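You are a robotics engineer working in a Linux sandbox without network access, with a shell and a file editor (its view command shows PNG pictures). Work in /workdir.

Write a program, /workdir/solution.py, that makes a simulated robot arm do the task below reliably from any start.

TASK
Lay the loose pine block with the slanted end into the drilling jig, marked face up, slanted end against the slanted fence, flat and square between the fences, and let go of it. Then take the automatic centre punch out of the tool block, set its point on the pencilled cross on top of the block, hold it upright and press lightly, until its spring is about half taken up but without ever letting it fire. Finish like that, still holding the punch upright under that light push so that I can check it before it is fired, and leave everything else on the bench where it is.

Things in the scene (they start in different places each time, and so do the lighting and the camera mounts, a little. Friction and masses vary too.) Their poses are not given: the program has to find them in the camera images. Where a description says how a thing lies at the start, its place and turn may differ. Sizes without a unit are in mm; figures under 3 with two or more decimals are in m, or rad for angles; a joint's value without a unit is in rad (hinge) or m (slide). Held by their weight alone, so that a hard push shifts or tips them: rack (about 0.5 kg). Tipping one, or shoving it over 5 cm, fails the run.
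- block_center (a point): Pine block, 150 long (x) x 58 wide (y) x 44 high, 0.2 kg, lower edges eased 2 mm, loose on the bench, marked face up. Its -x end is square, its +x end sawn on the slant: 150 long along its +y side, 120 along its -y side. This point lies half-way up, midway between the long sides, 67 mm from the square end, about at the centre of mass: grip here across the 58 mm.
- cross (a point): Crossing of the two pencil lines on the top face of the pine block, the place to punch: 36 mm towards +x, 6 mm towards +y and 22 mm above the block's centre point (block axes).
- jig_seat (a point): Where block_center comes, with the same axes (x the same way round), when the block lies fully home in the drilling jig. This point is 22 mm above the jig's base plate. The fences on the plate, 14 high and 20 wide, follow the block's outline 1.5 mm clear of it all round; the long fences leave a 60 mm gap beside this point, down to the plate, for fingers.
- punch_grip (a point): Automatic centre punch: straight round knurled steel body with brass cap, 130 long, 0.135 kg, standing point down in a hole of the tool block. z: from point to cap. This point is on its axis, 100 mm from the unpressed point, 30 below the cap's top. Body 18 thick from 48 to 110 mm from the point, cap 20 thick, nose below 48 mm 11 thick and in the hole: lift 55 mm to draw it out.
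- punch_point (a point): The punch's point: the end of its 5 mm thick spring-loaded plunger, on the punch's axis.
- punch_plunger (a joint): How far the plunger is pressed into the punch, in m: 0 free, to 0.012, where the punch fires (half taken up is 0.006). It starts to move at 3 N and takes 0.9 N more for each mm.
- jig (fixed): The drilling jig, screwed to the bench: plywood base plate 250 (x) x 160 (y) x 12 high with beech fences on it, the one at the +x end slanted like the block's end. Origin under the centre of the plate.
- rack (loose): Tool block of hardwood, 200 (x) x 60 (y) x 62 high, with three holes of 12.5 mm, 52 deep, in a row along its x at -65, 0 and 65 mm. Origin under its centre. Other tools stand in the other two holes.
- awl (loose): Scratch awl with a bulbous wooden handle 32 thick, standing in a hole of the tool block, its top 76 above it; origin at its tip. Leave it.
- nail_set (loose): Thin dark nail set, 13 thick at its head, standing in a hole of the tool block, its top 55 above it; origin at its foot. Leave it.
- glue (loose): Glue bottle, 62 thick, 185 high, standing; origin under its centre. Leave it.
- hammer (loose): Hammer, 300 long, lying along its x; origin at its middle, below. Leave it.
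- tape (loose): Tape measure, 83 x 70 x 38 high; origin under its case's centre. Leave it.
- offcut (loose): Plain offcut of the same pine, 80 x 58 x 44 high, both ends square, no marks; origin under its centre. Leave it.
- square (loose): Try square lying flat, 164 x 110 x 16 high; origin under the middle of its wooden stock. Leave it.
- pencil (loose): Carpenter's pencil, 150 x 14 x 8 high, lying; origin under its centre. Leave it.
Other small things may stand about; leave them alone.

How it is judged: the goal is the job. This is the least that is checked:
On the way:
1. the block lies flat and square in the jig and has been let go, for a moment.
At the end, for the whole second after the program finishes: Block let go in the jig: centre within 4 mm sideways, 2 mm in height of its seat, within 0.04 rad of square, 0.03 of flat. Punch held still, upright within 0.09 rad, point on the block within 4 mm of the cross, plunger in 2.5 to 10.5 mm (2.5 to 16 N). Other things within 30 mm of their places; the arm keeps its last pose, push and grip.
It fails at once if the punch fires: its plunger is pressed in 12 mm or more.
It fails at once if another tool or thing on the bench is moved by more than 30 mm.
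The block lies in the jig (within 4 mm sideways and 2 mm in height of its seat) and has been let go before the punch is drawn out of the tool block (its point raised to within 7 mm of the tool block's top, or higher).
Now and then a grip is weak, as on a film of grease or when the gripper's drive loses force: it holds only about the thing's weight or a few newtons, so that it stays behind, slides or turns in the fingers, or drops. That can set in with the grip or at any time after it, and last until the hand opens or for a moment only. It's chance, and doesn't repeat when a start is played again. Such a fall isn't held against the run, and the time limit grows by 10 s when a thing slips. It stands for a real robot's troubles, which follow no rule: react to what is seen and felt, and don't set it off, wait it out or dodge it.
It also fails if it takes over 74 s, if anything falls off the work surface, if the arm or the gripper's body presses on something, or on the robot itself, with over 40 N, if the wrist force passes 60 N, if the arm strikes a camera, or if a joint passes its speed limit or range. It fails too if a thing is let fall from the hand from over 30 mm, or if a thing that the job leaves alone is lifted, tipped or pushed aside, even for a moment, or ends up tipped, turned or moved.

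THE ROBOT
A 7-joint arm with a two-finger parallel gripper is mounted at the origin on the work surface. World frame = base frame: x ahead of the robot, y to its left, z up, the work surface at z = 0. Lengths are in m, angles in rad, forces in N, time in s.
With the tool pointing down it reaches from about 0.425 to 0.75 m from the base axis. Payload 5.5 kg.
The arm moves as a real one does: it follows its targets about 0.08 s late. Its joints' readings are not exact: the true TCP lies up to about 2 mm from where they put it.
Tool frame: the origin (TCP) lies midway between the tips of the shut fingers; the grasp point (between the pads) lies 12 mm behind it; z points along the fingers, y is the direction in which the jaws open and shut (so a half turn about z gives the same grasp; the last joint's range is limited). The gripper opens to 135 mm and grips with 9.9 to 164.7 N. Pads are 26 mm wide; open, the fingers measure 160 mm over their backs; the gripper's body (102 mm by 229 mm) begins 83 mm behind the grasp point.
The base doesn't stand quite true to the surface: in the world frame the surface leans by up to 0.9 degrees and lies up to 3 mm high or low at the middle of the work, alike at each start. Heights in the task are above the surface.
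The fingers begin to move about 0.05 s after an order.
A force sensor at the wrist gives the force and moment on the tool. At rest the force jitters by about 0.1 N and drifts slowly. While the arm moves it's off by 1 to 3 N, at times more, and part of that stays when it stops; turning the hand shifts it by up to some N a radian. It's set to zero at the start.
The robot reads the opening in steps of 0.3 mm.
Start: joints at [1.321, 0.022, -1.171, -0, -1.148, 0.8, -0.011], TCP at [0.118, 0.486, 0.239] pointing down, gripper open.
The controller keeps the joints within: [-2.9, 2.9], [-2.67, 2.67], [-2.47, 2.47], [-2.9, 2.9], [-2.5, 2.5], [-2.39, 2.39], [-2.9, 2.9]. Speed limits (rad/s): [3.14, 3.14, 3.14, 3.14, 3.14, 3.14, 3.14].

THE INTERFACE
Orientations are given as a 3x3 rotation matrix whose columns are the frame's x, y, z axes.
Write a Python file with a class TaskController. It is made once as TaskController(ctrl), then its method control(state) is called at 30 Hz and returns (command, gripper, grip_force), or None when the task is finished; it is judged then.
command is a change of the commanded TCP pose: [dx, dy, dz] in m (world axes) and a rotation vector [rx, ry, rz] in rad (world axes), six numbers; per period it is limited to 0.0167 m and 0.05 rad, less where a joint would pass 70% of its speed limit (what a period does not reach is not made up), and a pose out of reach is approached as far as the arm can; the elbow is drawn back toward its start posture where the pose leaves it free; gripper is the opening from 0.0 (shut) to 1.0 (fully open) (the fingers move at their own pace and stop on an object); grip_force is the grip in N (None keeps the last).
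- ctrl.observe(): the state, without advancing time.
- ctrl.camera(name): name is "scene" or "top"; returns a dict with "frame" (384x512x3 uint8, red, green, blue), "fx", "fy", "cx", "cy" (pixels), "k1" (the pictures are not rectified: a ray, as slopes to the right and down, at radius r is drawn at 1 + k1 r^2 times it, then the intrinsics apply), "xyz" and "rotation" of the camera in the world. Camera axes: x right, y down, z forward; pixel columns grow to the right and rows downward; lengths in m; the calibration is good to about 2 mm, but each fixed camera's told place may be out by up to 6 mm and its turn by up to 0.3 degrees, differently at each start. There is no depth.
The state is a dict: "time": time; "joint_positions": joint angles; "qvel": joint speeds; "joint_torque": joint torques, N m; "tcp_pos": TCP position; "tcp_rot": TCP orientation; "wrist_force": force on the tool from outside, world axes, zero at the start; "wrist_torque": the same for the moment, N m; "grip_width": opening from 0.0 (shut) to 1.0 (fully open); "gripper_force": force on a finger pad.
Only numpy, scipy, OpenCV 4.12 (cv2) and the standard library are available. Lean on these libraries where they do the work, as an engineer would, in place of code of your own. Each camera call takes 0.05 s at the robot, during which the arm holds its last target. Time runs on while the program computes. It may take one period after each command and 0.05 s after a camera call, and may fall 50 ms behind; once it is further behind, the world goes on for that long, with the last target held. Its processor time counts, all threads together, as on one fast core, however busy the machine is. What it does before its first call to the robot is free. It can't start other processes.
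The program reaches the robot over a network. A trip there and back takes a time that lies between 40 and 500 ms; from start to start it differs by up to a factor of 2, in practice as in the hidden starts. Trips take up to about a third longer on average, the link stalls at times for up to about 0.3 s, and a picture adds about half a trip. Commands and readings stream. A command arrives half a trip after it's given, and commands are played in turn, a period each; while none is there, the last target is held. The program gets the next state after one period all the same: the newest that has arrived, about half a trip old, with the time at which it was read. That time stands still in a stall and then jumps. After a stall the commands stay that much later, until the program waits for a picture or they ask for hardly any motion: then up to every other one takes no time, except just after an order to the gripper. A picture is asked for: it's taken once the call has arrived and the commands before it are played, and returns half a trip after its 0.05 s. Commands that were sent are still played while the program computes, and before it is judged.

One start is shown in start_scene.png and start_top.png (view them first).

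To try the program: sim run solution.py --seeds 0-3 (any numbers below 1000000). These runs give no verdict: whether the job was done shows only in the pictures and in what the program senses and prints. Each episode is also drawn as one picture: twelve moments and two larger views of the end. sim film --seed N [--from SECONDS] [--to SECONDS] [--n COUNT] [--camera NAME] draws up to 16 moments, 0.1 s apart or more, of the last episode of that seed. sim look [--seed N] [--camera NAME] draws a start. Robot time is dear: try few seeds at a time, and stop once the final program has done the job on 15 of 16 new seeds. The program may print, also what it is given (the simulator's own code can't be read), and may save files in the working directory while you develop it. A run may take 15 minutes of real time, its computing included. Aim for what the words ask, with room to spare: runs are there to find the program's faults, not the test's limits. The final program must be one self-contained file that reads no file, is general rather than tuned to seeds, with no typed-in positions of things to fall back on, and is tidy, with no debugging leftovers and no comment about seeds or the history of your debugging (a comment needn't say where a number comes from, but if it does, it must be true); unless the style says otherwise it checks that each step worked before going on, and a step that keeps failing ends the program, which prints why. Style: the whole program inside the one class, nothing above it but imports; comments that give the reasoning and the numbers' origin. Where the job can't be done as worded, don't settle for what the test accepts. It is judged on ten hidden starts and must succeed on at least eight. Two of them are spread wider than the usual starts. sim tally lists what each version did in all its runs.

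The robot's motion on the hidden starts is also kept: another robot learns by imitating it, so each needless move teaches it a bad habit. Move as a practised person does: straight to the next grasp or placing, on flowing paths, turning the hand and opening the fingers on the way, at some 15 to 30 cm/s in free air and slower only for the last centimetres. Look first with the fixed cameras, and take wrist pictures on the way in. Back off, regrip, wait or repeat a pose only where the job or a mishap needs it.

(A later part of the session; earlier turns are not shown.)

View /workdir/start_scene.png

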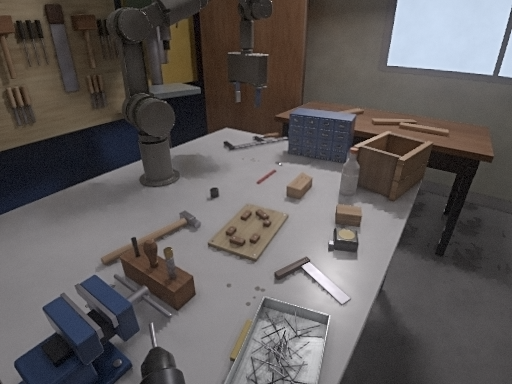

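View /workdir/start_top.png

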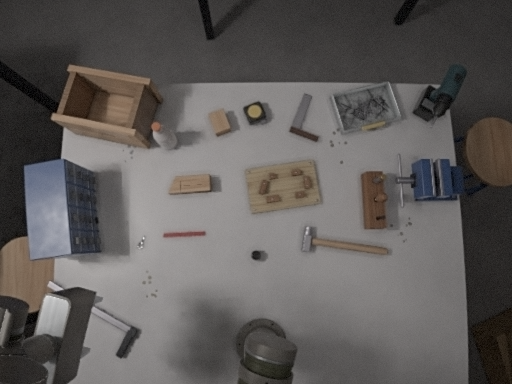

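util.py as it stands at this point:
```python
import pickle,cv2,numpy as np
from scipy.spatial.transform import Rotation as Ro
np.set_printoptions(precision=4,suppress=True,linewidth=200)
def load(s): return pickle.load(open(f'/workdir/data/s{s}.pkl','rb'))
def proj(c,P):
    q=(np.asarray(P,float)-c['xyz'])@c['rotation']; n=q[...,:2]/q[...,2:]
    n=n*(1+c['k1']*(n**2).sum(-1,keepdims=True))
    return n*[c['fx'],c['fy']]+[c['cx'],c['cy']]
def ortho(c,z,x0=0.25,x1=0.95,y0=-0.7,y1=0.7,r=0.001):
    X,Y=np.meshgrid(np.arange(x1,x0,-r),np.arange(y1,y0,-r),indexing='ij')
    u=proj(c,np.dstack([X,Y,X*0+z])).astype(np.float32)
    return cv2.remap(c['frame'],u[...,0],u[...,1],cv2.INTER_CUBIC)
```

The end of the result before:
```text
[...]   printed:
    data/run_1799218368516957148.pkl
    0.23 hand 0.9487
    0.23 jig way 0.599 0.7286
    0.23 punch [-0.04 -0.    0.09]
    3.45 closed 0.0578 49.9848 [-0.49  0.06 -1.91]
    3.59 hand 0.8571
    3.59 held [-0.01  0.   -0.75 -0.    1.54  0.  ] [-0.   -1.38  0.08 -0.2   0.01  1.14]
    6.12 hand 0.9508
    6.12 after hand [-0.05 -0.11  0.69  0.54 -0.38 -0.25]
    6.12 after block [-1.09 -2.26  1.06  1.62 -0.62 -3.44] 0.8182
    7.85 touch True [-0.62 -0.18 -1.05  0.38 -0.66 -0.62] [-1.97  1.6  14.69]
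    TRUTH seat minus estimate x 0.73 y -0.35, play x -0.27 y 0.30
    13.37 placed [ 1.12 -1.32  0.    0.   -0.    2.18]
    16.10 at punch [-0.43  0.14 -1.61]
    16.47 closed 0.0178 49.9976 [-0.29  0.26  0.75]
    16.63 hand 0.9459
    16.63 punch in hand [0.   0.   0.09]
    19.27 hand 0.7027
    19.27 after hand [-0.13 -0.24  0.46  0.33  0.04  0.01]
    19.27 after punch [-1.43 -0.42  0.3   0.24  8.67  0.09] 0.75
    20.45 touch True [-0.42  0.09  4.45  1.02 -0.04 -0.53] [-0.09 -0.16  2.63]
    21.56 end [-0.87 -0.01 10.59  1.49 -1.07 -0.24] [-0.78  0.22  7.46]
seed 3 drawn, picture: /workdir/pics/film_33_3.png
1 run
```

```bash
cd /workdir; mv data/run_* data/r3.pkl; cat > rv.py <<'E'
from util import *
import sys
def crops(fn,half=55,z=4):
    log,pics,est=pickle.load(open(fn,'rb')); ims=[]
    for n,d,st,i in pics[2:]:
        if n!='scene': continue
        u=proj(d,st['tcp_pos']+[0,0,.03]).astype(int)
        f=cv2.copyMakeBorder(d['frame'],half,half,half,half,0)[u[1]:u[1]+2*half,u[0]:u[0]+2*half,::-1]
        ims.append(cv2.resize(f,None,fx=z,fy=z,interpolation=cv2.INTER_CUBIC))
    return ims
def grid(ims,n,fn='/tmp/a.png'):
    ims=ims+[ims[0]*0]*(-len(ims)%n); cv2.imwrite(fn,np.vstack([np.hstack(ims[i:i+n]) for i in range(0,len(ims),n)]))
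def trace(fn,a,b,step=1):
    log=pickle.load(open(fn,'rb'))[0]
    for st,T,o,g in log[::step]:
        if a<=st['time']<=b: print('%.2f'%st['time'],(T[:3,3]*1e3).round(1),((st['tcp_pos']-T[:3,3])*1e3).round(1),st['wrist_force'].round(1),st['wrist_torque'].round(2),round(o*1e3),round(st['grip_width']*135,1),round(st['gripper_force'],1))
E
python3 -c "
from rv import *
grid(crops('data/r3.pkl',50,6),3); trace('data/r3.pkl',2.8,4.0,2); trace('data/r3.pkl',6.0,9.5,1);trace('data/r3.pkl',16,22,2)"
```

View /tmp/a.png

```text
2.81 [468.6 242.8  22.2] [-1.9  3.4 32. ] [-0.3  0.3 -0.6] [ 0.05 -0.02 -0.01] 82 81.9 0.0
2.88 [468.7 242.7  17.4] [-1.3  2.4 22.7] [-0.8 -0.5 -1.4] [ 0.02 -0.02  0.01] 82 81.9 0.0
2.95 [468.7 242.7  16. ] [-1.   1.6 13. ] [-1.1 -0.7 -2.2] [ 0.02 -0.03  0.  ] 82 81.9 0.0
3.02 [468.7 242.7  15.9] [-0.9  1.1  5.3] [-0.7 -0.6 -2.1] [ 0.02 -0.02 -0.  ] 82 81.9 0.0
3.08 [468.7 242.7  15.9] [-0.8  0.8  1.5] [-1.6 -0.1 -1.8] [ 0.03 -0.01 -0.01] 82 81.9 0.0
3.14 [468.7 242.7  15.9] [-0.6  0.7  0.7] [-0.8 -0.2 -0.6] [ 0.01 -0.01 -0.01] 0 81.9 0.0
3.22 [468.7 242.7  15.9] [-0.2  0.6  0.7] [-0.5 -0.6 -0.1] [ 0.02 -0.01 -0.01] 0 81.9 0.0
3.28 [468.7 242.7  15.9] [-0.   0.5  0.8] [-0.4 -0.3 -0.2] [ 0.04 -0.02 -0.  ] 0 77.5 0.0
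3.35 [468.7 242.7  15.9] [0.1 0.5 0.7] [-0.6 -0.2 -0.2] [ 0.03 -0.    0.01] 0 66.6 0.0
3.42 [468.7 242.7  15.9] [0.2 0.4 0.8] [-0.9 -0.4 -1.7] [-0.01  0.02 -0.01] 0 57.8 50.0
3.62 [468.7 242.7  16.4] [0.4 0.5 0.3] [-0.7 -0.3 -2.2] [ 0.01  0.01 -0.01] 0 57.8 50.0
3.69 [468.6 242.8  19.2] [ 0.4  0.5 -2.4] [-0.8 -0.1 -2.2] [ 0.03 -0.   -0.  ] 0 57.8 50.0
3.76 [468.6 242.9  25.8] [ 0.4  0.4 -9.1] [-0.8 -0.3 -2.1] [ 0.02  0.01 -0.01] 0 57.8 50.0
3.83 [468.5 243.   35.7] [  0.6   0.3 -18.9] [-0.7 -0.3 -2.2] [0.03 0.01 0.  ] 0 57.8 50.0
3.89 [468.4 243.1  46.8] [  0.9   0.3 -29.4] [ 0.1  0.5 -4.7] [ 0.1  -0.12 -0.01] 0 57.8 50.0
3.96 [468.4 243.2  57.5] [ -0.   -0.3 -33.6] [-0.5 -0.7 -3.9] [0.04 0.   0.  ] 0 57.8 50.0
6.15 [643.9   0.5  54.8] [-0.1 -0.3  1.5] [-0.2  0.1 -2.3] [ 0.01  0.02 -0.  ] 0 57.8 50.0
6.18 [644.2   0.7  54.1] [-0.4 -0.4  2.2] [ 0. -0. -2.] [0.01 0.02 0.  ] 0 57.8 50.0
6.22 [644.5   0.9  53.2] [-0.7 -0.5  3. ] [-0.5  0.  -1.9] [0.02 0.01 0.  ] 0 57.8 50.0
6.25 [644.8   1.1  52.3] [-1.  -0.7  3.8] [-0.4  0.1 -1.6] [0.02 0.01 0.  ] 0 57.8 50.0
6.28 [645.1   1.2  51.4] [-1.3 -0.9  4.3] [-0.1  0.2 -1.5] [ 0.02  0.01 -0.  ] 0 57.8 50.0
6.31 [645.4   1.4  50.6] [-1.5 -1.1  4.9] [-1.   0.3 -1.9] [ 0.02  0.09 -0.  ] 0 57.8 50.0
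6.35 [645.7   1.6  49.8] [-1.5 -1.2  4.8] [-0.4  0.7 -2.3] [0.03 0.03 0.01] 0 57.8 50.0
6.38 [645.9   1.7  49.4] [-1.2 -1.2  4.4] [ 0.   0.3 -2.2] [0.03 0.01 0.01] 0 57.8 50.0
6.42 [645.9   1.7  49.2] [-0.9 -1.3  3.7] [ 0.2  0.2 -2.3] [ 0.01  0.01 -0.01] 0 57.8 50.0
6.45 [645.9   1.7  48.8] [-0.6 -1.2  3.2] [-0.  -0.3 -2.1] [ 0.02  0.01 -0.  ] 0 57.8 50.0
6.48 [645.9   1.7  48.3] [-0.3 -1.2  2.8] [-0.1 -0.1 -2. ] [ 0.01  0.01 -0.01] 0 57.8 50.0
6.51 [645.9   1.7  47.8] [-0.2 -1.2  2.7] [-0.2 -0.3 -2.3] [ 0.02 -0.    0.  ] 0 57.8 50.0
6.55 [645.9   1.7  47.4] [-0.  -1.1  2.5] [-0.3  0.1 -2.5] [0.02 0.01 0.  ] 0 57.8 50.0
6.58 [645.9   1.7  46.9] [-0.  -1.1  2.6] [-0.3  0.3 -1.8] [ 0.01  0.   -0.01] 0 57.8 50.0
6.62 [645.9   1.7  46.4] [ 0.  -1.1  2.7] [ 0.   0.3 -1.6] [0.01 0.01 0.01] 0 57.8 50.0
6.65 [645.9   1.7  46. ] [ 0.  -1.1  2.8] [-0.   0.5 -2.1] [0.01 0.01 0.  ] 0 57.8 50.0
6.67 [645.9   1.7  45.5] [ 0.1 -1.1  2.9] [-0.2  0.4 -1.9] [ 0.02  0.01 -0.01] 0 57.8 50.0
6.72 [645.9   1.7  45. ] [ 0.  -1.1  2.8] [-0.3  0.2 -2.1] [0.01 0.02 0.  ] 0 57.8 50.0
6.75 [645.9   1.7  44.6] [ 0.1 -1.1  2.8] [ 0.2  0.4 -1.8] [ 0.02  0.01 -0.01] 0 57.8 50.0
6.78 [645.9   1.7  44.1] [ 0.1 -1.1  2.8] [ 0.2 -0.  -2.2] [ 0.02  0.01 -0.01] 0 57.8 50.0
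6.81 [645.9   1.7  43.6] [ 0.1 -1.1  2.9] [-0.1  0.1 -2. ] [0.02 0.01 0.  ] 0 57.8 50.0
6.85 [646.    1.7  43.2] [ 0.1 -1.1  2.8] [-0.5 -0.  -2.5] [ 0.01  0.02 -0.01] 0 57.8 50.0
6.88 [646.    1.6  42.7] [ 0.1 -1.   2.8] [-0.3 -0.3 -2.6] [-0.    0.01 -0.  ] 0 57.8 50.0
6.92 [646.    1.6  42.2] [ 0.1 -0.8  2.8] [ 0.3 -0.1 -2.2] [ 0.02  0.01 -0.  ] 0 57.8 50.0
6.95 [646.    1.6  41.8] [ 0.1 -0.6  2.8] [-0.4  0.2 -2.4] [ 0.01  0.01 -0.  ] 0 57.8 50.0
6.98 [646.    1.6  41.3] [ 0.1 -0.4  2.8] [-0.1  0.2 -2.2] [ 0.03  0.01 -0.  ] 0 57.8 50.0
7.02 [646.    1.6  40.8] [ 0.1 -0.2  2.8] [ 0.1 -0.4 -1.9] [ 0.02  0.03 -0.  ] 0 57.8 50.0
7.04 [646.    1.6  40.4] [ 0.1 -0.1  2.9] [-0.1 -0.7 -2.2] [0.01 0.01 0.  ] 0 57.8 50.0
7.08 [646.    1.6  39.9] [ 0.1 -0.   2.8] [ 0.1 -0.2 -2.1] [0.   0.02 0.01] 0 57.8 50.0
7.12 [646.    1.6  39.4] [0.1 0.1 2.8] [ 0.4  0.1 -2.5] [ 0.02 -0.06 -0.03] 0 57.8 50.0
7.15 [646.    1.6  39. ] [0.2 0.2 2.9] [ 0.5 -0.1 -2.7] [ 0.02 -0.02 -0.  ] 0 57.8 50.0
7.18 [646.    1.6  38.5] [0.2 0.2 2.9] [-0.  -0.1 -2.2] [ 0.02 -0.01 -0.02] 0 57.8 50.0
7.22 [646.    1.6  38. ] [0.2 0.3 3. ] [ 0.2 -0.2 -2.5] [ 0.03 -0.03 -0.  ] 0 57.8 50.0
7.25 [646.    1.6  37.6] [0.1 0.3 3. ] [ 0.4 -0.1 -2.2] [ 0.01 -0.03 -0.01] 0 57.8 50.0
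7.28 [646.    1.6  37.1] [0.2 0.3 3. ] [ 0.3 -0.4 -2.1] [ 0.02 -0.03 -0.01] 0 57.8 50.0
7.32 [646.    1.6  36.6] [0.1 0.3 3. ] [-0.3 -0.2 -2.2] [ 0.01 -0.03 -0.01] 0 57.8 50.0
7.32 [646.    1.6  36.2] [0.1 0.4 3.4] [-0.3 -0.2 -2.2] [ 0.01 -0.03 -0.01] 0 57.8 50.0
7.32 [646.    1.6  35.7] [0.1 0.4 3.9] [-0.3 -0.2 -2.2] [ 0.01 -0.03 -0.01] 0 57.8 50.0
7.42 [646.    1.6  35.2] [0.2 0.4 3. ] [-0.   0.1 -2.5] [ 0.02 -0.06 -0.03] 0 57.8 50.0
7.44 [646.    1.5  34.8] [0.1 0.4 3.1] [ 0.  -0.1 -2.5] [ 0.02 -0.08 -0.03] 0 57.8 50.0
7.48 [646.    1.5  34.3] [0.1 0.4 3.3] [ 0.1 -0.1 -2.2] [ 0.03 -0.08 -0.03] 0 57.8 50.0
7.51 [646.    1.5  33.8] [0.2 0.4 3.7] [ 0.2 -0.2 -2.3] [ 0.01 -0.05 -0.02] 0 57.8 50.0
7.55 [646.    1.5  33.4] [0.1 0.4 3.7] [ 0.2 -0.2 -2.3] [ 0.03 -0.05 -0.01] 0 57.8 50.0
7.58 [646.    1.5  32.9] [0.1 0.4 3.9] [ 0.3 -0.1 -2.1] [ 0.04 -0.12 -0.03] 0 57.8 50.0
7.61 [646.    1.5  32.4] [0.2 0.4 4. ] [ 0.  -0.1 -1.9] [ 0.02 -0.07 -0.03] 0 57.8 50.0
7.65 [646.1   1.5  32. ] [0.2 0.4 3.8] [ 0.2 -0.3 -1.9] [ 0.03 -0.12 -0.03] 0 57.8 50.0
7.68 [646.1   1.5  31.5] [0.2 0.4 3.8] [-0.  -0.1 -1.8] [ 0.03 -0.11 -0.04] 0 57.8 50.0
7.72 [646.1   1.5  31. ] [0.2 0.4 3.8] [ 0.3 -0.4 -2. ] [ 0.02 -0.12 -0.03] 0 57.8 50.0
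7.75 [646.1   1.5  30.6] [0.2 0.4 3.8] [ 0.3 -0.  -2.1] [ 0.03 -0.12 -0.03] 0 57.8 50.0
7.78 [646.1   1.5  30.1] [0.2 0.4 3.8] [ 0.1 -0.4 -2. ] [ 0.04 -0.13 -0.03] 0 57.8 50.0
7.81 [646.1   1.5  29.6] [0.2 0.4 3.9] [-0.  -0.4 -0.3] [ 0.02 -0.09 -0.04] 0 57.8 50.0
7.85 [646.1   1.6  30.1] [0.2 0.3 3.3] [-2.1  1.5 12.5] [ 0.07  0.75 -0.05] 0 57.8 50.0
7.88 [646.1   1.8  31. ] [0.1 0.1 2.4] [-2.5  1.5 14.2] [ 0.06  0.84 -0.05] 0 57.8 50.0
7.92 [646.2   2.   31.9] [ 0.1 -0.1  1.5] [-3.8  1.5 18.9] [ 0.07  1.15 -0.06] 0 57.8 50.0
7.95 [646.2   2.1  32.3] [ 0.1 -0.2  1. ] [-4.9  1.7 23.3] [ 0.07  1.42 -0.06] 0 57.8 50.0
7.98 [646.2   2.1  32.3] [ 0.1 -0.2  1. ] [-5.9  1.8 27.7] [ 0.09  1.69 -0.06] 0 57.8 50.0
8.02 [646.2   2.1  32.3] [ 0.1 -0.2  1. ] [-6.7  1.8 30.3] [ 0.08  1.91 -0.06] 0 57.8 50.0
8.05 [646.2   2.1  32.3] [ 0.1 -0.2  1. ] [-6.7  1.8 30.2] [ 0.09  1.91 -0.06] 0 57.8 50.0
8.07 [646.2   2.1  32.3] [ 0.1 -0.2  1. ] [-6.7  1.8 30.2] [ 0.08  1.9  -0.06] 0 57.8 50.0
8.12 [646.2   2.1  32.4] [ 0.1 -0.2  0.9] [-6.7  1.6 30.2] [ 0.09  1.9  -0.06] 0 57.8 50.0
8.15 [646.2   2.1  32.9] [ 0.1 -0.2  0.4] [-6.6  1.8 30.2] [ 0.08  1.9  -0.07] 0 57.8 50.0
8.18 [646.2   2.1  33.5] [ 0.1 -0.2 -0.2] [-6.7  1.8 30.1] [ 0.08  1.93 -0.06] 0 57.8 50.0
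8.22 [646.2   2.2  34.1] [ 0.1 -0.2 -0.8] [-6.7  1.8 30.1] [ 0.08  1.91 -0.06] 0 57.8 50.0
8.25 [646.2   2.2  34.7] [ 0.1 -0.2 -1.4] [-6.6  1.9 30.1] [ 0.09  1.91 -0.07] 0 57.8 50.0
8.28 [646.2   2.2  35.1] [ 0.1 -0.2 -1.8] [-6.9  1.9 30.2] [ 0.09  1.91 -0.07] 0 57.8 50.0
8.31 [646.2   2.2  35.3] [ 0.1 -0.2 -2. ] [-6.8  1.8 30.2] [ 0.09  1.91 -0.05] 0 57.8 50.0
8.35 [646.2   2.2  35.3] [ 0.1 -0.2 -2. ] [-6.6  1.8 30.1] [ 0.07  1.9  -0.07] 0 57.8 50.0
8.38 [646.2   2.2  35.3] [ 0.1 -0.2 -2. ] [-6.8  1.9 30.1] [ 0.08  1.91 -0.06] 0 57.8 50.0
8.42 [646.2   2.2  35.3] [ 0.1 -0.2 -2. ] [-6.7  1.8 30.1] [ 0.1   1.91 -0.06] 0 57.8 50.0
8.44 [646.2   2.2  35.3] [ 0.1 -0.2 -2. ] [-6.6  2.  30.2] [ 0.09  1.9  -0.07] 0 57.8 50.0
8.48 [646.2   2.2  35.3] [ 0.1 -0.2 -2. ] [-6.6  1.8 30.1] [ 0.08  1.91 -0.07] 0 57.8 50.0
8.52 [646.2   2.2  35.3] [ 0.1 -0.2 -2. ] [-6.6  1.9 30.2] [ 0.08  1.91 -0.05] 0 57.8 50.0
8.55 [646.2   2.2  35.3] [ 0.1 -0.2 -2. ] [-6.7  1.6 30.1] [ 0.09  1.9  -0.06] 0 57.8 50.0
8.57 [646.2   2.2  35.3] [ 0.1 -0.2 -2. ] [-6.7  1.7 30.1] [ 0.09  1.9  -0.05] 0 57.8 50.0
8.62 [646.1   2.2  35.3] [ 0.2 -0.2 -2. ] [-6.9  2.  30.1] [ 0.09  1.92 -0.06] 0 57.8 50.0
8.65 [645.9   2.2  35.3] [ 0.4 -0.2 -2. ] [-6.7  1.8 30.3] [ 0.09  1.91 -0.06] 0 57.8 50.0
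8.68 [645.8   2.2  35.3] [ 0.5 -0.2 -2. ] [-6.8  2.  30.2] [ 0.09  1.91 -0.06] 0 57.8 50.0
8.72 [645.7   2.1  35.3] [ 0.6 -0.2 -2. ] [-6.9  1.9 30.2] [ 0.1   1.91 -0.06] 0 57.8 50.0
8.75 [645.6   2.1  35.3] [ 0.7 -0.2 -2. ] [-6.6  1.8 30.2] [ 0.09  1.91 -0.07] 0 57.8 50.0
8.78 [645.5   2.1  35.3] [ 0.8 -0.2 -2. ] [-6.7  1.9 30.3] [ 0.1   1.91 -0.05] 0 57.8 50.0
8.82 [645.3   2.1  35.3] [ 1.  -0.2 -2. ] [-6.6  1.8 30. ] [ 0.1   1.91 -0.06] 0 57.8 50.0
8.85 [645.2   2.1  35.3] [ 1.1 -0.2 -2. ] [-6.7  1.7 30.2] [ 0.08  1.91 -0.06] 0 57.8 50.0
8.88 [645.1   2.1  35.3] [ 1.2 -0.2 -2. ] [-6.8  1.7 30.1] [ 0.09  1.91 -0.06] 0 57.8 50.0
8.92 [645.    2.1  35.3] [ 1.3 -0.2 -2. ] [-6.7  1.8 30.1] [ 0.09  1.9  -0.06] 0 57.8 50.0
8.95 [644.9   2.1  35.3] [ 1.4 -0.2 -2. ] [-6.9  1.8 30.3] [ 0.1   1.9  -0.06] 0 57.8 50.0
8.97 [644.7   2.1  35.3] [ 1.5 -0.2 -2. ] [-6.8  1.8 30.3] [ 0.08  1.91 -0.06] 0 57.8 50.0
9.01 [644.6   2.1  35.3] [ 1.7 -0.1 -2. ] [-6.8  1.8 30.1] [ 0.09  1.9  -0.06] 0 57.8 50.0
9.05 [644.5   2.1  35.3] [ 1.8 -0.2 -2. ] [-6.8  2.  30.1] [ 0.09  1.91 -0.07] 0 57.8 50.0
9.08 [644.4   2.1  35.3] [ 1.9 -0.1 -2. ] [-6.7  1.9 30.1] [ 0.09  1.91 -0.07] 0 57.8 50.0
9.12 [644.3   2.1  35.3] [ 2.  -0.1 -2. ] [-6.6  1.8 30. ] [ 0.08  1.91 -0.07] 0 57.8 50.0
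9.15 [644.1   2.1  35.3] [ 2.1 -0.1 -2. ] [-6.7  1.7 30.2] [ 0.09  1.91 -0.05] 0 57.8 50.0
9.18 [644.    2.1  35.3] [ 2.3 -0.1 -2. ] [-6.7  1.8 30. ] [ 0.1   1.9  -0.07] 0 57.8 50.0
9.22 [643.9   2.   35.3] [ 2.4 -0.1 -2. ] [-6.8  1.9 30. ] [ 0.09  1.9  -0.07] 0 57.8 50.0
9.24 [643.8   2.   35.3] [ 2.5 -0.1 -2. ] [-6.8  1.8 30.1] [ 0.09  1.9  -0.06] 0 57.8 50.0
9.28 [643.7   2.   35.3] [ 2.6 -0.1 -2. ] [-6.6  1.7 30.1] [ 0.09  1.9  -0.08] 0 57.8 50.0
9.32 [643.5   2.   35.3] [ 2.7 -0.1 -2. ] [-6.7  1.7 30.1] [ 0.09  1.91 -0.06] 0 57.8 50.0
9.35 [643.4   2.   35.3] [ 2.9 -0.1 -2. ] [-6.8  1.9 30.2] [ 0.08  1.9  -0.06] 0 57.8 50.0
9.38 [643.3   2.   35.3] [ 3.  -0.1 -2. ] [-4.4  1.8 29.2] [ 0.08  1.33 -0.05] 0 57.8 50.0
9.42 [643.4   2.   35.3] [ 2.9 -0.1 -1.9] [-3.1  1.8 28.8] [ 0.07  0.98 -0.07] 0 57.8 50.0
9.45 [643.9   2.   35.3] [ 2.4 -0.1 -2. ] [-3.4  1.5 25.7] [ 0.06  1.21 -0.06] 0 57.8 50.0
9.48 [644.4   2.1  35.3] [ 1.8 -0.2 -2. ] [-2.9  1.6 25.2] [ 0.07  1.14 -0.07] 0 57.8 50.0
16.03 [ 605.4 -301.3  107.5] [-0.   1.   3.5] [-0.9 -0.8 -2.5] [ 0.01  0.02 -0.01] 45 45.0 0.0
16.10 [ 605.4 -301.3  107.5] [-0.   1.   1.6] [-0.4  0.1 -1.6] [0.01 0.02 0.01] 0 45.0 0.0
16.16 [ 605.4 -301.3  107.5] [0.2 0.9 1.2] [-0.3  0.1 -0.5] [0.   0.02 0.  ] 0 45.0 0.0
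16.23 [ 605.4 -301.3  107.5] [0.3 0.8 1.1] [ 0.1 -0.3  0.1] [0.02 0.01 0.01] 0 45.0 0.0
16.30 [ 605.4 -301.3  107.5] [0.4 0.8 1. ] [-0.1 -0.2  0.1] [ 0.    0.02 -0.  ] 0 39.4 0.0
16.37 [ 605.4 -301.3  107.5] [0.4 0.8 0.9] [-0.3 -0.1 -0.1] [ 0.01  0.01 -0.  ] 0 27.8 0.0
16.43 [ 605.4 -301.3  107.5] [0.3 0.6 0.7] [-0.8  0.  -0. ] [0.02 0.03 0.01] 0 17.8 50.1
16.66 [ 605.4 -301.2  108. ] [0.2 0.2 0.2] [-0.2  0.7  2.6] [ 0.22 -0.   -0.01] 0 17.8 50.0
16.73 [ 605.4 -301.2  110.9] [ 0.2  0.2 -2.6] [-0.3  0.8  2.9] [ 0.23  0.01 -0.01] 0 17.8 50.0
16.79 [ 605.3 -301.1  117.7] [ 0.3  0.1 -9.5] [-0.3  0.8  3.1] [ 0.23  0.02 -0.  ] 0 17.8 50.0
16.87 [ 605.2 -301.   127.9] [  0.4  -0.  -19.7] [-0.2  0.8  2.9] [ 0.22  0.01 -0.  ] 0 17.8 50.0
16.93 [ 605.1 -300.8  139.4] [  1.3  -0.6 -29. ] [-0.4  2.6 -4. ] [ 0.3   0.11 -0.01] 0 17.8 50.0
17.00 [ 605.  -300.7  151. ] [  1.5  -0.8 -32.4] [-0.4  0.4 -3.3] [ 0.18  0.11 -0.01] 0 17.8 50.0
17.06 [ 604.9 -300.5  162.5] [  1.8  -1.  -34. ] [-0.3  1.1 -0.5] [0.01 0.04 0.  ] 0 17.8 50.0
17.13 [ 604.8 -300.3  172.7] [  2.2  -1.4 -30.7] [ 0.2  0.1 -2.8] [-0.01  0.02 -0.  ] 0 17.8 50.0
17.20 [ 604.9 -298.9  179.6] [  2.3  -2.9 -25.5] [ 0.4  0.5 -0.8] [ 0.03  0.04 -0.  ] 0 17.8 50.0
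17.27 [ 605.4 -293.9  182.4] [  1.9  -8.  -17.5] [ 0.9 -1.  -3.3] [ 0.   -0.01  0.  ] 0 17.8 50.0
17.33 [ 606.4 -283.7  182.7] [  0.6 -18.   -8.5] [ 0.7 -1.3  0. ] [-0.04 -0.08  0.01] 0 17.8 50.0
17.40 [ 607.8 -268.8  182.5] [ -2.  -31.1  -4.1] [-0.1 -2.9 -0.1] [-0.28  0.05  0.01] 0 17.8 50.0
17.47 [ 609.5 -251.6  182.3] [ -3.6 -41.9  -2.4] [ 0.9 -3.6 -2.3] [-0.31 -0.01  0.  ] 0 17.8 50.0
17.53 [ 611.3 -233.9  182.1] [ -5.8 -47.   -0.7] [-1.9 -2.6 -1.8] [-0.16  0.13 -0.  ] 0 17.8 50.0
17.60 [ 613.  -216.1  181.9] [ -6.4 -48.5  -0.4] [-1.2  0.7 -1.7] [-0.08  0.05 -0.01] 0 17.8 50.0
17.66 [ 614.8 -198.4  181.7] [ -6.2 -50.8  -0.3] [ 1.  -2.  -1.5] [-0.02 -0.01  0.01] 0 17.8 50.0
17.73 [ 616.5 -180.7  181.5] [ -5.6 -48.1  -0.3] [ 1.8  0.6 -1.4] [-0.01  0.02 -0.  ] 0 17.8 50.0
17.79 [ 618.3 -163.   181.2] [ -5.7 -50.   -0.2] [ 1.1  1.2 -0.6] [ 0.01  0.01 -0.  ] 0 17.8 50.0
17.87 [ 620.  -145.3  181. ] [ -5.2 -47.3  -0.2] [-2.2  2.5 -1.8] [ 0.    0.02 -0.  ] 0 17.8 50.0
17.93 [ 621.8 -127.6  180.8] [ -5.1 -47.1  -0.1] [-0.1  0.5 -2.1] [ 0.    0.01 -0.01] 0 17.8 50.0
18.00 [ 623.5 -109.9  180.6] [ -4.9 -46.7  -0.1] [ 1.4 -0.5 -0.7] [-0.01  0.03  0.01] 0 17.8 50.0
18.06 [625.3 -92.2 180.4] [ -5.1 -48.7  -0.1] [-0.2  0.1 -1.8] [0.   0.01 0.01] 0 17.8 50.0
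18.12 [627.  -74.5 180.2] [ -5.  -48.4  -0.1] [-1.  -1.7 -1.5] [-0.    0.02  0.  ] 0 17.8 50.0
18.20 [628.8 -56.8 179.9] [ -4.7 -45.9  -0.1] [ 0.9 -2.  -1.9] [-0.    0.03  0.01] 0 17.8 50.0
18.27 [630.5 -39.  179.7] [ -4.6 -45.7  -0.1] [ 1.1  2.  -2.9] [ 0.    0.02 -0.01] 0 17.8 50.0
18.33 [632.2 -21.3 179.5] [ -4.6 -45.4  -0.1] [-0.3  2.4  0.3] [-0.    0.01 -0.  ] 0 17.8 50.0
18.39 [634.   -3.7 179.3] [ -4.9 -47.3   0.1] [-1.  -0.9 -0.4] [-0.   -0.06  0.01] 0 17.8 50.0
18.47 [635.6  12.7 179.1] [ -5.2 -43.7   0.3] [-0.7  1.4 -1.7] [ 0.03 -0.01  0.  ] 0 17.8 50.0
18.52 [636.9  25.4 178.9] [ -5.9 -41.3   0.6] [ 3.1  0.7 -0.2] [-0.01 -0.01  0.  ] 0 17.8 50.0
18.59 [637.6  32.9 177.4] [ -5.6 -31.6   1.9] [ 1.5  1.3 -0.9] [ 0.08 -0.    0.  ] 0 17.8 50.0
18.67 [637.9  35.7 173.2] [ -3.7 -17.2   5.9] [-1.2  2.4 -0.7] [0.21 0.01 0.01] 0 17.8 50.0
18.73 [638.   36.1 167.4] [-1.9 -6.7 11.1] [ 1.7  2.3 -2.1] [ 0.25 -0.09 -0.01] 0 17.8 50.0
18.79 [638.1  36.  163.2] [-1.7 -1.4 14.1] [ 0.3  1.5 -2. ] [ 0.2   0.02 -0.  ] 0 17.8 50.0
18.86 [638.1  36.  161.9] [-2.2  0.8 13.7] [-1.3  1.2  0.4] [0.14 0.17 0.  ] 0 17.8 50.0
18.93 [638.1  36.  161.8] [-1.9  0.2  8.8] [ 0.4 -0.5 -1.6] [0.01 0.04 0.01] 0 17.8 50.0
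19.00 [638.1  36.  161.8] [-0.9 -0.4  4.3] [ 0.2 -0.5 -2.2] [-0.01 -0.01  0.  ] 0 17.8 50.0
19.07 [638.1  36.  161.8] [-0.7 -0.4  2.4] [ 0.5 -0.7 -2. ] [0.02 0.04 0.  ] 0 17.8 50.0
19.13 [638.1  36.  161.7] [-0.6 -0.3  1.9] [ 0.1 -0.2 -1.8] [0.01 0.03 0.01] 0 17.8 50.0
19.39 [638.3  36.  160.4] [-0.3  0.3  2.3] [ 0.1 -0.6 -1.5] [ 0.02  0.03 -0.  ] 0 17.8 50.0
19.46 [638.7  36.  158.5] [-0.7  0.4  4. ] [-0.1 -0.5 -1.3] [0.02 0.04 0.01] 0 17.8 50.0
19.52 [639.   36.  156.6] [-0.8  0.4  5.3] [ 0.6 -0.8 -1.2] [0.03 0.04 0.  ] 0 17.8 50.0
19.58 [639.4  36.  154.7] [-0.8  0.4  5.9] [ 0.3 -0.3 -1.2] [0.03 0.03 0.  ] 0 17.8 50.0
19.66 [639.7  36.  152.9] [-0.7  0.4  5.5] [ 0.2 -0.4 -0.8] [0.02 0.02 0.01] 0 17.8 50.0
19.73 [639.8  36.  152.3] [-0.5  0.4  4.1] [ 0.3 -0.4 -1. ] [0.02 0.03 0.01] 0 17.8 50.0
19.79 [639.8  36.  151.4] [-0.1  0.4  3.1] [ 1.  -1.2 -1.7] [ 0.04 -0.01  0.01] 0 17.8 50.0
19.86 [639.8  36.  150.4] [0.1 0.4 2.7] [ 0.8 -0.3 -1.3] [ 0.06 -0.    0.  ] 0 17.8 50.0
19.93 [639.8  36.  149.5] [-0.   0.3  2.7] [-0.2 -0.5 -1.1] [0.04 0.01 0.01] 0 17.8 50.0
19.99 [639.8  36.  148.6] [-0.1  0.4  2.7] [ 0.  -0.1 -1.4] [0.03 0.02 0.01] 0 17.8 50.0
20.06 [639.8  36.  147.6] [-0.1  0.4  2.7] [-0.1 -0.1 -1.5] [0.04 0.01 0.01] 0 17.8 50.0
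20.12 [639.9  35.9 146.7] [-0.1  0.4  2.8] [-0.1 -0.8 -2. ] [0.02 0.03 0.01] 0 17.8 50.0
20.19 [639.9  35.9 145.8] [-0.   0.4  2.7] [ 0.1 -0.6 -1.7] [0.03 0.02 0.  ] 0 17.8 50.0
20.26 [639.9  35.9 144.8] [0.  0.4 2.8] [-0.  -0.8 -1.6] [0.04 0.01 0.  ] 0 17.8 50.0
20.32 [639.9  35.9 143.9] [0.  0.4 2.9] [-0.4 -0.  -1.9] [0.05 0.01 0.  ] 0 17.8 50.0
20.39 [639.9  35.9 143. ] [0.  0.4 2.8] [-0.3 -0.7 -1.7] [0.03 0.02 0.  ] 0 17.8 50.0
20.45 [639.9  35.9 142.4] [0.1 0.4 2.6] [-0.3 -0.6  1.5] [0.04 0.09 0.01] 0 17.8 50.0
20.52 [639.9  35.9 141.8] [0.2 0.4 2.5] [-0.4 -0.5  2.4] [ 0.02  0.15 -0.  ] 0 17.8 50.0
20.59 [640.   35.9 140.9] [0.1 0.4 2.5] [-0.  -0.2  2.6] [ 0.01  0.16 -0.  ] 0 17.8 50.0
20.65 [640.1  36.  140. ] [0.  0.3 3. ] [-0.3 -0.5  3.2] [0.01 0.18 0.  ] 0 17.8 50.0
20.73 [640.1  36.  139. ] [0.  0.3 3.2] [-1.2 -0.3  4. ] [-0.01  0.24 -0.01] 0 17.8 50.0
20.79 [640.2  36.  138.2] [0.  0.3 3.1] [-0.7 -0.8  4.1] [-0.    0.28 -0.  ] 0 17.8 50.0
20.86 [640.2  36.1 137.9] [0.1 0.3 2.6] [-0.7 -0.7  5.2] [-0.01  0.33 -0.01] 0 17.8 50.0
20.93 [640.2  36.1 137.9] [0.1 0.3 1.7] [-0.1 -0.4  6. ] [-0.02  0.38 -0.01] 0 17.8 50.0
20.99 [640.2  36.1 137.9] [0.1 0.3 1.2] [-1.  -0.2  6.1] [-0.03  0.41 -0.01] 0 17.8 50.0
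21.06 [640.2  36.1 137.9] [0.1 0.3 1. ] [-1.  -0.3  6.2] [-0.02  0.42 -0.  ] 0 17.8 50.0
21.12 [640.2  36.1 137.9] [0.2 0.3 1. ] [-0.9 -0.3  6.4] [-0.02  0.43 -0.01] 0 17.8 50.0
21.19 [640.2  36.1 137.9] [0.2 0.3 1.1] [-0.9 -0.1  6.2] [-0.01  0.44 -0.01] 0 17.8 50.0
21.26 [640.2  36.1 137.9] [0.2 0.3 1. ] [-1.1 -0.3  6.4] [-0.02  0.45 -0.01] 0 17.8 50.0
21.32 [640.2  36.1 137.9] [0.2 0.3 1. ] [-0.9 -0.4  6.4] [-0.03  0.44  0.01] 0 17.8 50.0
21.39 [640.2  36.1 137.9] [0.2 0.3 1.1] [-0.9 -0.4  6.4] [-0.02  0.45  0.01] 0 17.8 50.0
21.46 [640.2  36.1 137.9] [0.2 0.3 1.1] [-1.  -0.4  6.5] [-0.03  0.44 -0.01] 0 17.8 50.0
21.52 [640.2  36.1 137.9] [0.2 0.3 1.1] [-0.8 -0.2  6.3] [-0.03  0.45  0.01] 0 17.8 50.0
```

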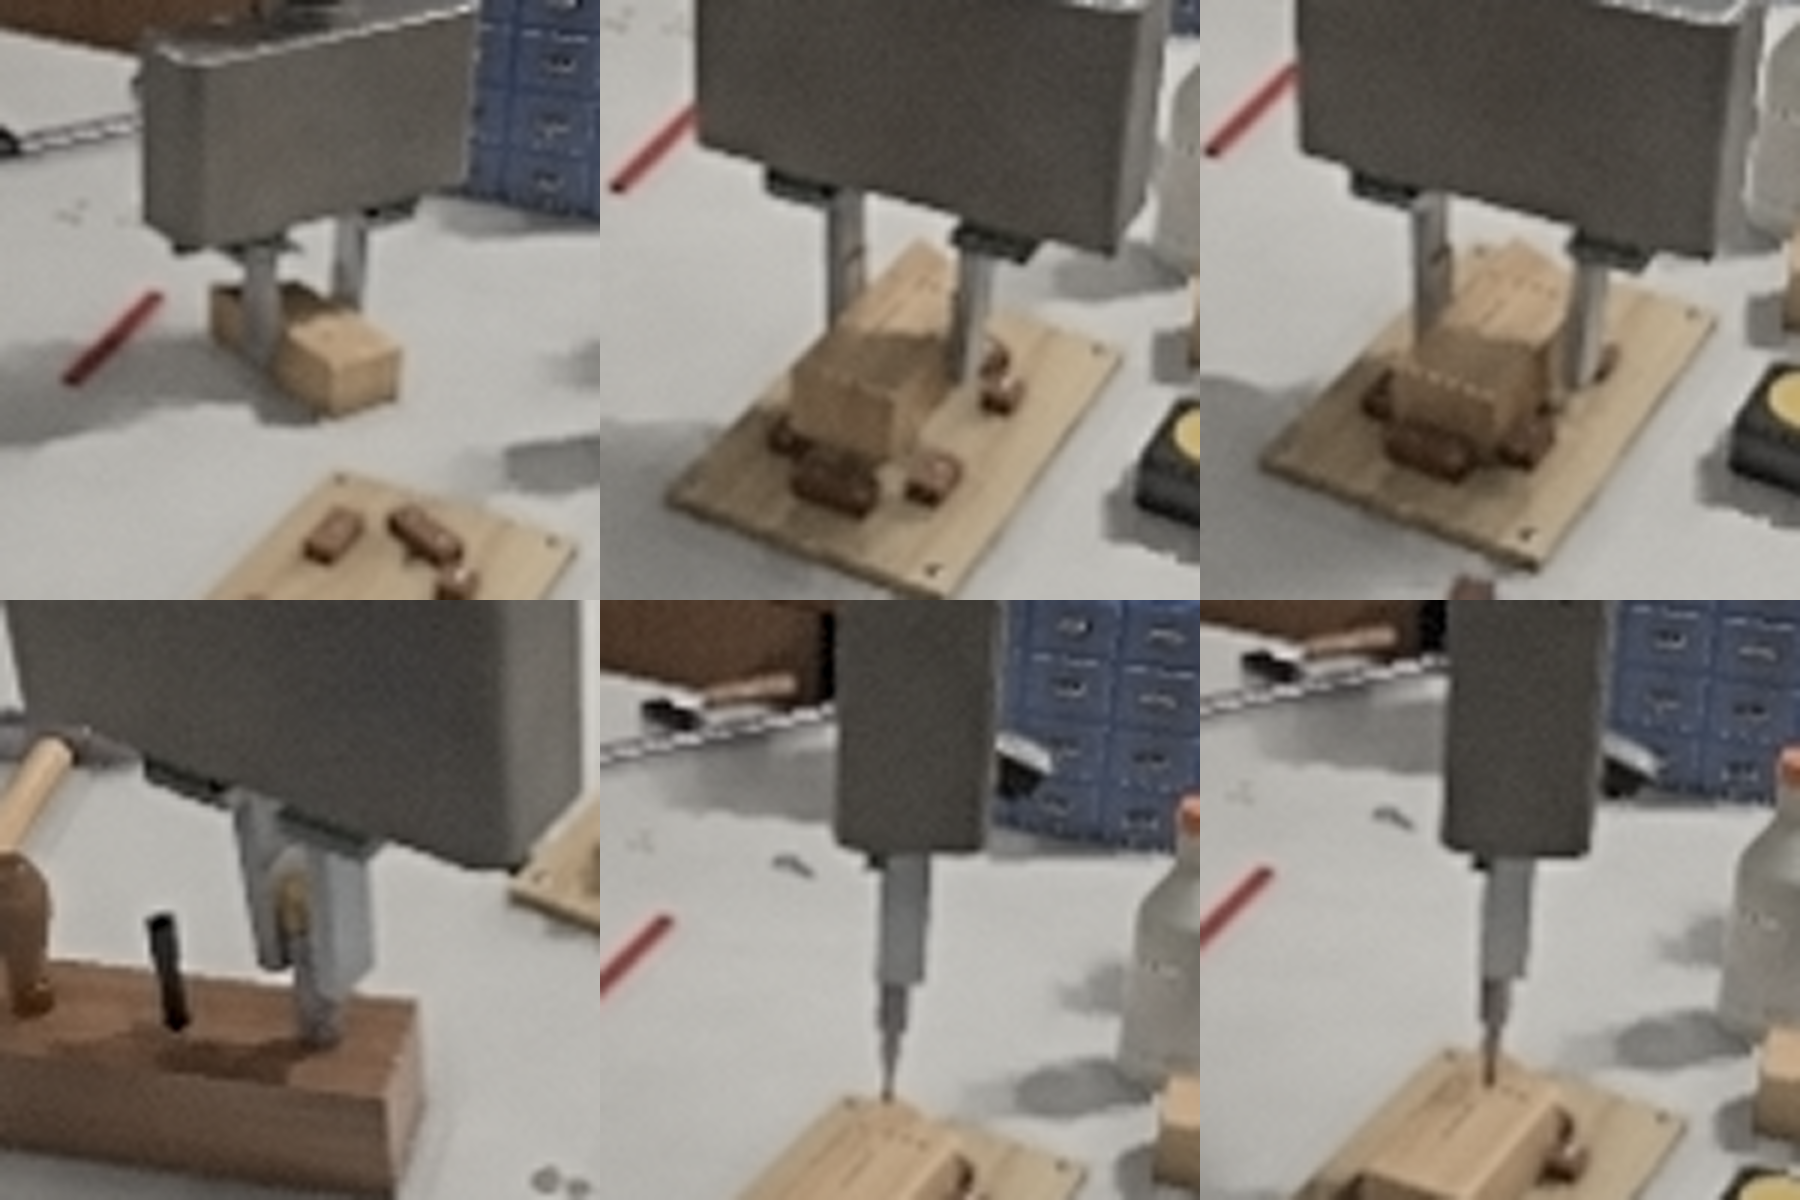

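```bash
cd /workdir; python3 -c "
from rv import *
log=pickle.load(open('data/r3.pkl','rb'))[0]
for st,T,o,g in log[::3]:
    if 7.6<=st['time']<=13.6: print('%.2f'%st['time'],(T[:3,3]*1e3).round(1),((st['tcp_pos']-T[:3,3])*1e3).round(1),st['wrist_force'].round(1),st['joint_torque'].round(1),(st['joint_positions'][[1,2,4,5]]*1e3).round(1))
"
```

```text
7.68 [646.1   1.5  31.5] [0.2 0.4 3.8] [-0.  -0.1 -1.8] [ 11.8 -31.1  26.7   6.5   8.8  -4.5  -0.8] [  438.3 -1144.1  -895.2   654.1]
7.78 [646.1   1.5  30.1] [0.2 0.4 3.8] [ 0.1 -0.4 -2. ] [ 11.6 -31.1  26.7   6.6   8.8  -4.5  -0.8] [  439.2 -1145.8  -894.6   652. ]
7.88 [646.1   1.8  31. ] [0.1 0.1 2.4] [-2.5  1.5 14.2] [ 11.3 -23.7  20.7   6.6   9.2  -6.   -0.8] [  439.5 -1146.6  -894.3   651.2]
7.98 [646.2   2.1  32.3] [ 0.1 -0.2  1. ] [-5.9  1.8 27.7] [ 11.2 -17.9  16.    6.6   9.7  -7.7  -0.8] [  439.4 -1146.8  -894.    651.3]
8.07 [646.2   2.1  32.3] [ 0.1 -0.2  1. ] [-6.7  1.8 30.2] [ 12.6 -25.1  22.8   7.2   8.8  -7.   -0.8] [  439.4 -1146.8  -893.9   651.3]
8.18 [646.2   2.1  33.5] [ 0.1 -0.2 -0.2] [-6.7  1.8 30.1] [ 13.1 -28.9  28.1   7.7   7.4  -5.7  -0.9] [  439.4 -1146.8  -893.9   651.3]
8.28 [646.2   2.2  35.1] [ 0.1 -0.2 -1.8] [-6.9  1.9 30.2] [ 12.9 -31.3  31.5   7.7   6.5  -5.1  -0.9] [  439.4 -1146.8  -893.9   651.3]
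8.38 [646.2   2.2  35.3] [ 0.1 -0.2 -2. ] [-6.8  1.9 30.1] [ 13.  -38.4  39.9   7.7   4.8  -3.3  -0.9] [  439.4 -1146.8  -894.    651.4]
8.48 [646.2   2.2  35.3] [ 0.1 -0.2 -2. ] [-6.6  1.8 30.1] [ 13.  -38.9  41.7   7.7   3.9  -2.6  -0.8] [  439.5 -1146.8  -894.    651.3]
8.57 [646.2   2.2  35.3] [ 0.1 -0.2 -2. ] [-6.7  1.7 30.1] [ 13.  -38.3  41.6   7.7   3.7  -2.6  -0.8] [  439.4 -1146.8  -893.9   651.3]
8.68 [645.8   2.2  35.3] [ 0.5 -0.2 -2. ] [-6.8  2.  30.2] [ 13.  -38.1  41.7   7.7   3.5  -2.7  -0.8] [  439.4 -1146.8  -893.9   651.3]
8.78 [645.5   2.1  35.3] [ 0.8 -0.2 -2. ] [-6.7  1.9 30.3] [ 12.9 -44.5  38.2   7.7   2.8  -3.1  -0.9] [  439.4 -1146.8  -893.9   651.3]
8.88 [645.1   2.1  35.3] [ 1.2 -0.2 -2. ] [-6.8  1.7 30.1] [ 12.8 -51.2  34.1   7.7   1.9  -3.7  -0.9] [  439.4 -1146.8  -893.9   651.4]
8.97 [644.7   2.1  35.3] [ 1.5 -0.2 -2. ] [-6.8  1.8 30.3] [ 12.7 -57.   30.6   7.7   1.   -4.3  -0.9] [  439.4 -1146.8  -894.    651.3]
9.08 [644.4   2.1  35.3] [ 1.9 -0.1 -2. ] [-6.7  1.9 30.1] [ 12.6 -63.9  26.4   7.7   0.   -4.9  -0.9] [  439.4 -1146.8  -893.9   651.3]
9.18 [644.    2.1  35.3] [ 2.3 -0.1 -2. ] [-6.7  1.8 30. ] [ 12.5 -70.3  22.5   7.7  -0.9  -5.5  -0.9] [  439.4 -1146.8  -893.9   651.3]
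9.28 [643.7   2.   35.3] [ 2.6 -0.1 -2. ] [-6.6  1.7 30.1] [ 12.4 -76.1  18.9   7.7  -1.7  -6.   -0.9] [  439.4 -1146.8  -893.9   651.3]
9.38 [643.3   2.   35.3] [ 3.  -0.1 -2. ] [-4.4  1.8 29.2] [ 12.4 -82.5  15.    7.7  -1.8  -6.6  -0.9] [  439.4 -1146.8  -894.    651.3]
9.48 [644.4   2.1  35.3] [ 1.8 -0.2 -2. ] [-2.9  1.6 25.2] [ 12.3 -80.2  16.1   7.7  -3.   -6.4  -0.9] [  438.8 -1147.6  -894.1   650.6]
9.58 [646.    2.2  35.3] [ 0.3 -0.2 -2. ] [-2.9  1.7 25.2] [ 12.5 -66.3  23.8   7.7  -2.2  -5.7  -0.9] [  438.4 -1148.1  -894.1   650.1]
9.68 [646.2   2.2  35.3] [ 0.1 -0.2 -2. ] [-2.9  1.5 25.2] [ 13.  -33.7  43.1   7.7   0.7  -3.6  -0.9] [  438.4 -1148.1  -894.1   650.2]
9.78 [646.2   2.2  35.3] [ 0.1 -0.2 -2. ] [-3.   1.7 25.3] [ 13.1 -27.   48.6   7.7   2.2  -2.5  -0.9] [  438.4 -1148.1  -894.1   650.2]
9.88 [646.2   2.2  35.3] [ 0.1 -0.3 -2. ] [-3.   1.6 25.4] [ 13.  -29.   47.8   7.7   2.1  -2.5  -0.9] [  438.4 -1148.1  -894.1   650.2]
9.98 [646.5   2.2  35.3] [-0.3 -0.2 -2. ] [-3.   1.5 25.3] [ 13.  -29.2  47.8   7.7   2.   -2.5  -0.9] [  438.4 -1148.1  -894.1   650.2]
10.08 [646.9   2.2  35.3] [-0.6 -0.3 -2. ] [-4.   1.5 18.2] [ 13.1 -23.1  50.5   7.7   2.3  -2.3  -0.8] [  438.5 -1148.   -894.2   650.2]
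10.18 [647.2   2.2  35.3] [-0.9 -0.3 -2. ] [-4.1  1.1 16.4] [ 13.2 -21.6  52.3   7.7   3.   -1.8  -0.8] [  438.6 -1147.7  -894.2   650.2]
10.28 [646.8   2.2  35.3] [-0.1 -0.3 -2. ] [-5.6  0.  17.9] [ 13.3 -21.3  51.7   7.7   3.6  -1.3  -0.8] [  439.6 -1146.5  -894.2   650.3]
10.38 [646.2   2.2  35.3] [ 0.9 -0.3 -1.9] [-5.5  0.2 17.6] [ 13.2 -24.5  49.9   7.7   3.6  -1.3  -0.8] [  440.4 -1145.5  -894.2   650.2]
10.47 [646.2   2.2  35.3] [ 0.9 -0.3 -2. ] [-5.5  0.2 17.4] [ 12.9 -44.1  38.4   7.7   1.6  -2.6  -0.8] [  440.4 -1145.5  -894.2   650.2]
10.58 [646.2   2.2  35.3] [ 0.9 -0.3 -1.9] [-5.2  0.2 17.5] [ 13.  -41.3  39.5   7.7   1.3  -2.8  -0.9] [  440.4 -1145.5  -894.2   650.2]
10.68 [645.7   2.1  35.3] [ 1.4 -0.2 -1.9] [-5.4  0.3 17.4] [ 13.  -40.8  39.7   7.7   1.2  -2.8  -0.8] [  440.4 -1145.5  -894.2   650.3]
10.78 [645.5   2.1  35.3] [ 1.5 -0.2 -1.9] [-5.4  0.3 17.4] [ 12.9 -46.1  36.8   7.7   0.8  -3.1  -0.9] [  440.4 -1145.5  -894.2   650.3]
10.88 [645.5   2.1  35.3] [ 1.5 -0.2 -1.9] [-5.4  0.2 17.5] [ 12.8 -53.4  32.2   7.7  -0.2  -3.8  -0.9] [  440.4 -1145.5  -894.2   650.3]
10.98 [645.5   2.1  35.3] [ 1.5 -0.2 -1.9] [-5.3  0.3 17.5] [ 12.9 -52.1  32.8   7.7  -0.3  -3.8  -0.9] [  440.4 -1145.5  -894.2   650.3]
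11.08 [645.5   2.5  35.3] [ 1.5 -0.6 -1.9] [-5.2  0.4 17.3] [ 12.9 -51.9  32.9   7.7  -0.4  -3.9  -0.9] [  440.4 -1145.5  -894.2   650.3]
11.18 [645.5   2.9  35.3] [ 1.5 -0.9 -1.9] [-5.3  0.4 17.5] [ 14.6 -52.   32.9   7.7  -0.5  -3.9  -0.8] [  440.4 -1145.5  -894.2   650.3]
11.28 [645.5   2.6  35.3] [ 1.6 -0.6 -1.9] [-3.  -3.8 15.2] [ 14.9 -52.2  32.8   7.7  -0.6  -4.   -0.6] [  440.4 -1145.5  -894.2   650.2]
11.38 [645.5   2.1  35.3] [ 1.7  0.  -1.9] [-1.  -3.4 14. ] [ 13.5 -52.   32.9   7.7  -0.6  -4.   -0.5] [  440.4 -1145.5  -894.1   650.1]
11.48 [645.5   2.1  35.3] [ 1.7  0.1 -1.9] [-1.1 -3.5 14. ] [ 10.2 -51.5  33.3   7.7  -0.7  -4.   -0.8] [  440.4 -1145.5  -894.1   650.1]
11.58 [645.5   2.1  35.3] [ 1.7  0.  -1.9] [-1.1 -3.4 14. ] [ 11.1 -51.5  33.3   7.7  -0.7  -4.   -0.9] [  440.4 -1145.5  -894.1   650.1]
11.68 [645.6   1.9  35.3] [ 1.6  0.3 -1.9] [-1.  -3.5 14. ] [ 11.2 -51.4  33.3   7.7  -0.8  -4.   -0.9] [  440.4 -1145.5  -894.1   650.1]
11.78 [645.6   1.5  35.3] [ 1.6  0.6 -1.9] [-1.1 -3.5 14. ] [ 10.  -51.2  33.5   7.7  -0.8  -4.   -0.9] [  440.4 -1145.5  -894.1   650.1]
11.88 [645.6   1.2  35.3] [ 1.6  1.  -2. ] [-0.9 -3.3 14.2] [  7.7 -50.9  33.8   7.7  -0.8  -4.   -1.1] [  440.4 -1145.5  -894.1   650.1]
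11.98 [645.6   0.8  35.3] [ 1.6  1.4 -1.9] [-0.7 -1.8 14. ] [  5.8 -50.6  34.    7.7  -0.9  -4.   -1.1] [  440.4 -1145.5  -894.1   650.1]
12.08 [645.6   0.5  35.3] [ 1.6  1.7 -1.9] [-0.9 -1.6 14. ] [  3.9 -50.2  34.3   7.7  -0.9  -4.   -1.2] [  440.4 -1145.5  -894.1   650.1]
12.18 [645.6   1.6  35.3] [ 1.6  0.6 -1.9] [-0.9 -0.6 14.1] [  2.1 -49.9  34.5   7.7  -0.9  -4.   -1.1] [  440.4 -1145.5  -894.1   650.1]
12.28 [645.5   2.1  35.3] [ 1.6  0.1 -1.9] [-0.7 -0.6 14. ] [  7.7 -50.5  34.2   7.7  -1.   -4.   -1. ] [  440.3 -1145.5  -894.1   650.1]
12.38 [645.5   2.1  35.3] [ 1.6  0.1 -1.9] [-0.9 -0.5 14.1] [ 13.2 -51.2  33.6   7.7  -1.1  -4.1  -0.4] [  440.4 -1145.5  -894.1   650.1]
12.47 [645.5   2.1  35.3] [ 1.7  0.1 -1.9] [-0.8 -0.6 14. ] [ 11.5 -51.   33.7   7.7  -1.2  -4.2  -0.2] [  440.4 -1145.5  -894.1   650.1]
12.58 [645.5   2.1  34.7] [ 1.7  0.1 -1.3] [-0.7 -0.6 13.9] [ 11.2 -51.   33.8   7.7  -1.2  -4.2  -0.2] [  440.3 -1145.5  -894.1   650.1]
12.68 [645.6   2.1  32.9] [1.7 0.1 0.5] [-0.7 -0.6 13.9] [ 11.2 -49.7  32.5   7.7  -1.1  -4.4  -0.2] [  440.3 -1145.5  -894.    650.1]
12.78 [645.6   2.1  32.3] [1.6 0.1 1.1] [-0.8 -0.6 13.9] [ 11.  -42.2  24.5   7.7   0.2  -6.1  -0.2] [  440.4 -1145.5  -894.1   650.1]
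12.88 [645.6   2.1  32.3] [1.6 0.1 1.1] [-4.6 -0.4 16.9] [ 10.9 -38.6  20.2   7.7   1.3  -7.2  -0.2] [  440.4 -1145.5  -894.2   649.9]
12.98 [645.6   2.1  32.3] [1.7 0.1 1.1] [-4.6 -0.4 17.1] [ 11.  -39.3  20.8   7.7   1.3  -7.3  -0.2] [  440.3 -1145.5  -894.2   649.9]
13.08 [645.6   2.1  32.3] [1.7 0.1 1.1] [-4.7 -0.4 17.1] [ 11.  -39.4  20.9   7.7   1.2  -7.4  -0.2] [  440.4 -1145.5  -894.2   649.9]
13.18 [645.6   2.1  32.4] [2.3 0.1 0.5] [ 0.5  0.  -0.8] [ 10.9 -39.7  26.5   7.7   1.   -4.3  -0.2] [  440.5 -1146.4  -894.1   647.3]
13.47 [645.5   2.1  35.6] [ 1.   0.9 -3.5] [ 0.1  0.  -0.2] [  9.8 -49.4  26.2   6.   -1.9  -4.5   0.6] [  440.5 -1147.3  -896.6   646.2]
13.57 [645.4   2.3  47.3] [  0.4   0.7 -15.3] [-0.4  0.  -0.7] [  9.7 -64.1  38.2   5.7  -2.5  -2.3   0.8] [  440.5 -1147.3  -897.8   646.2]
```

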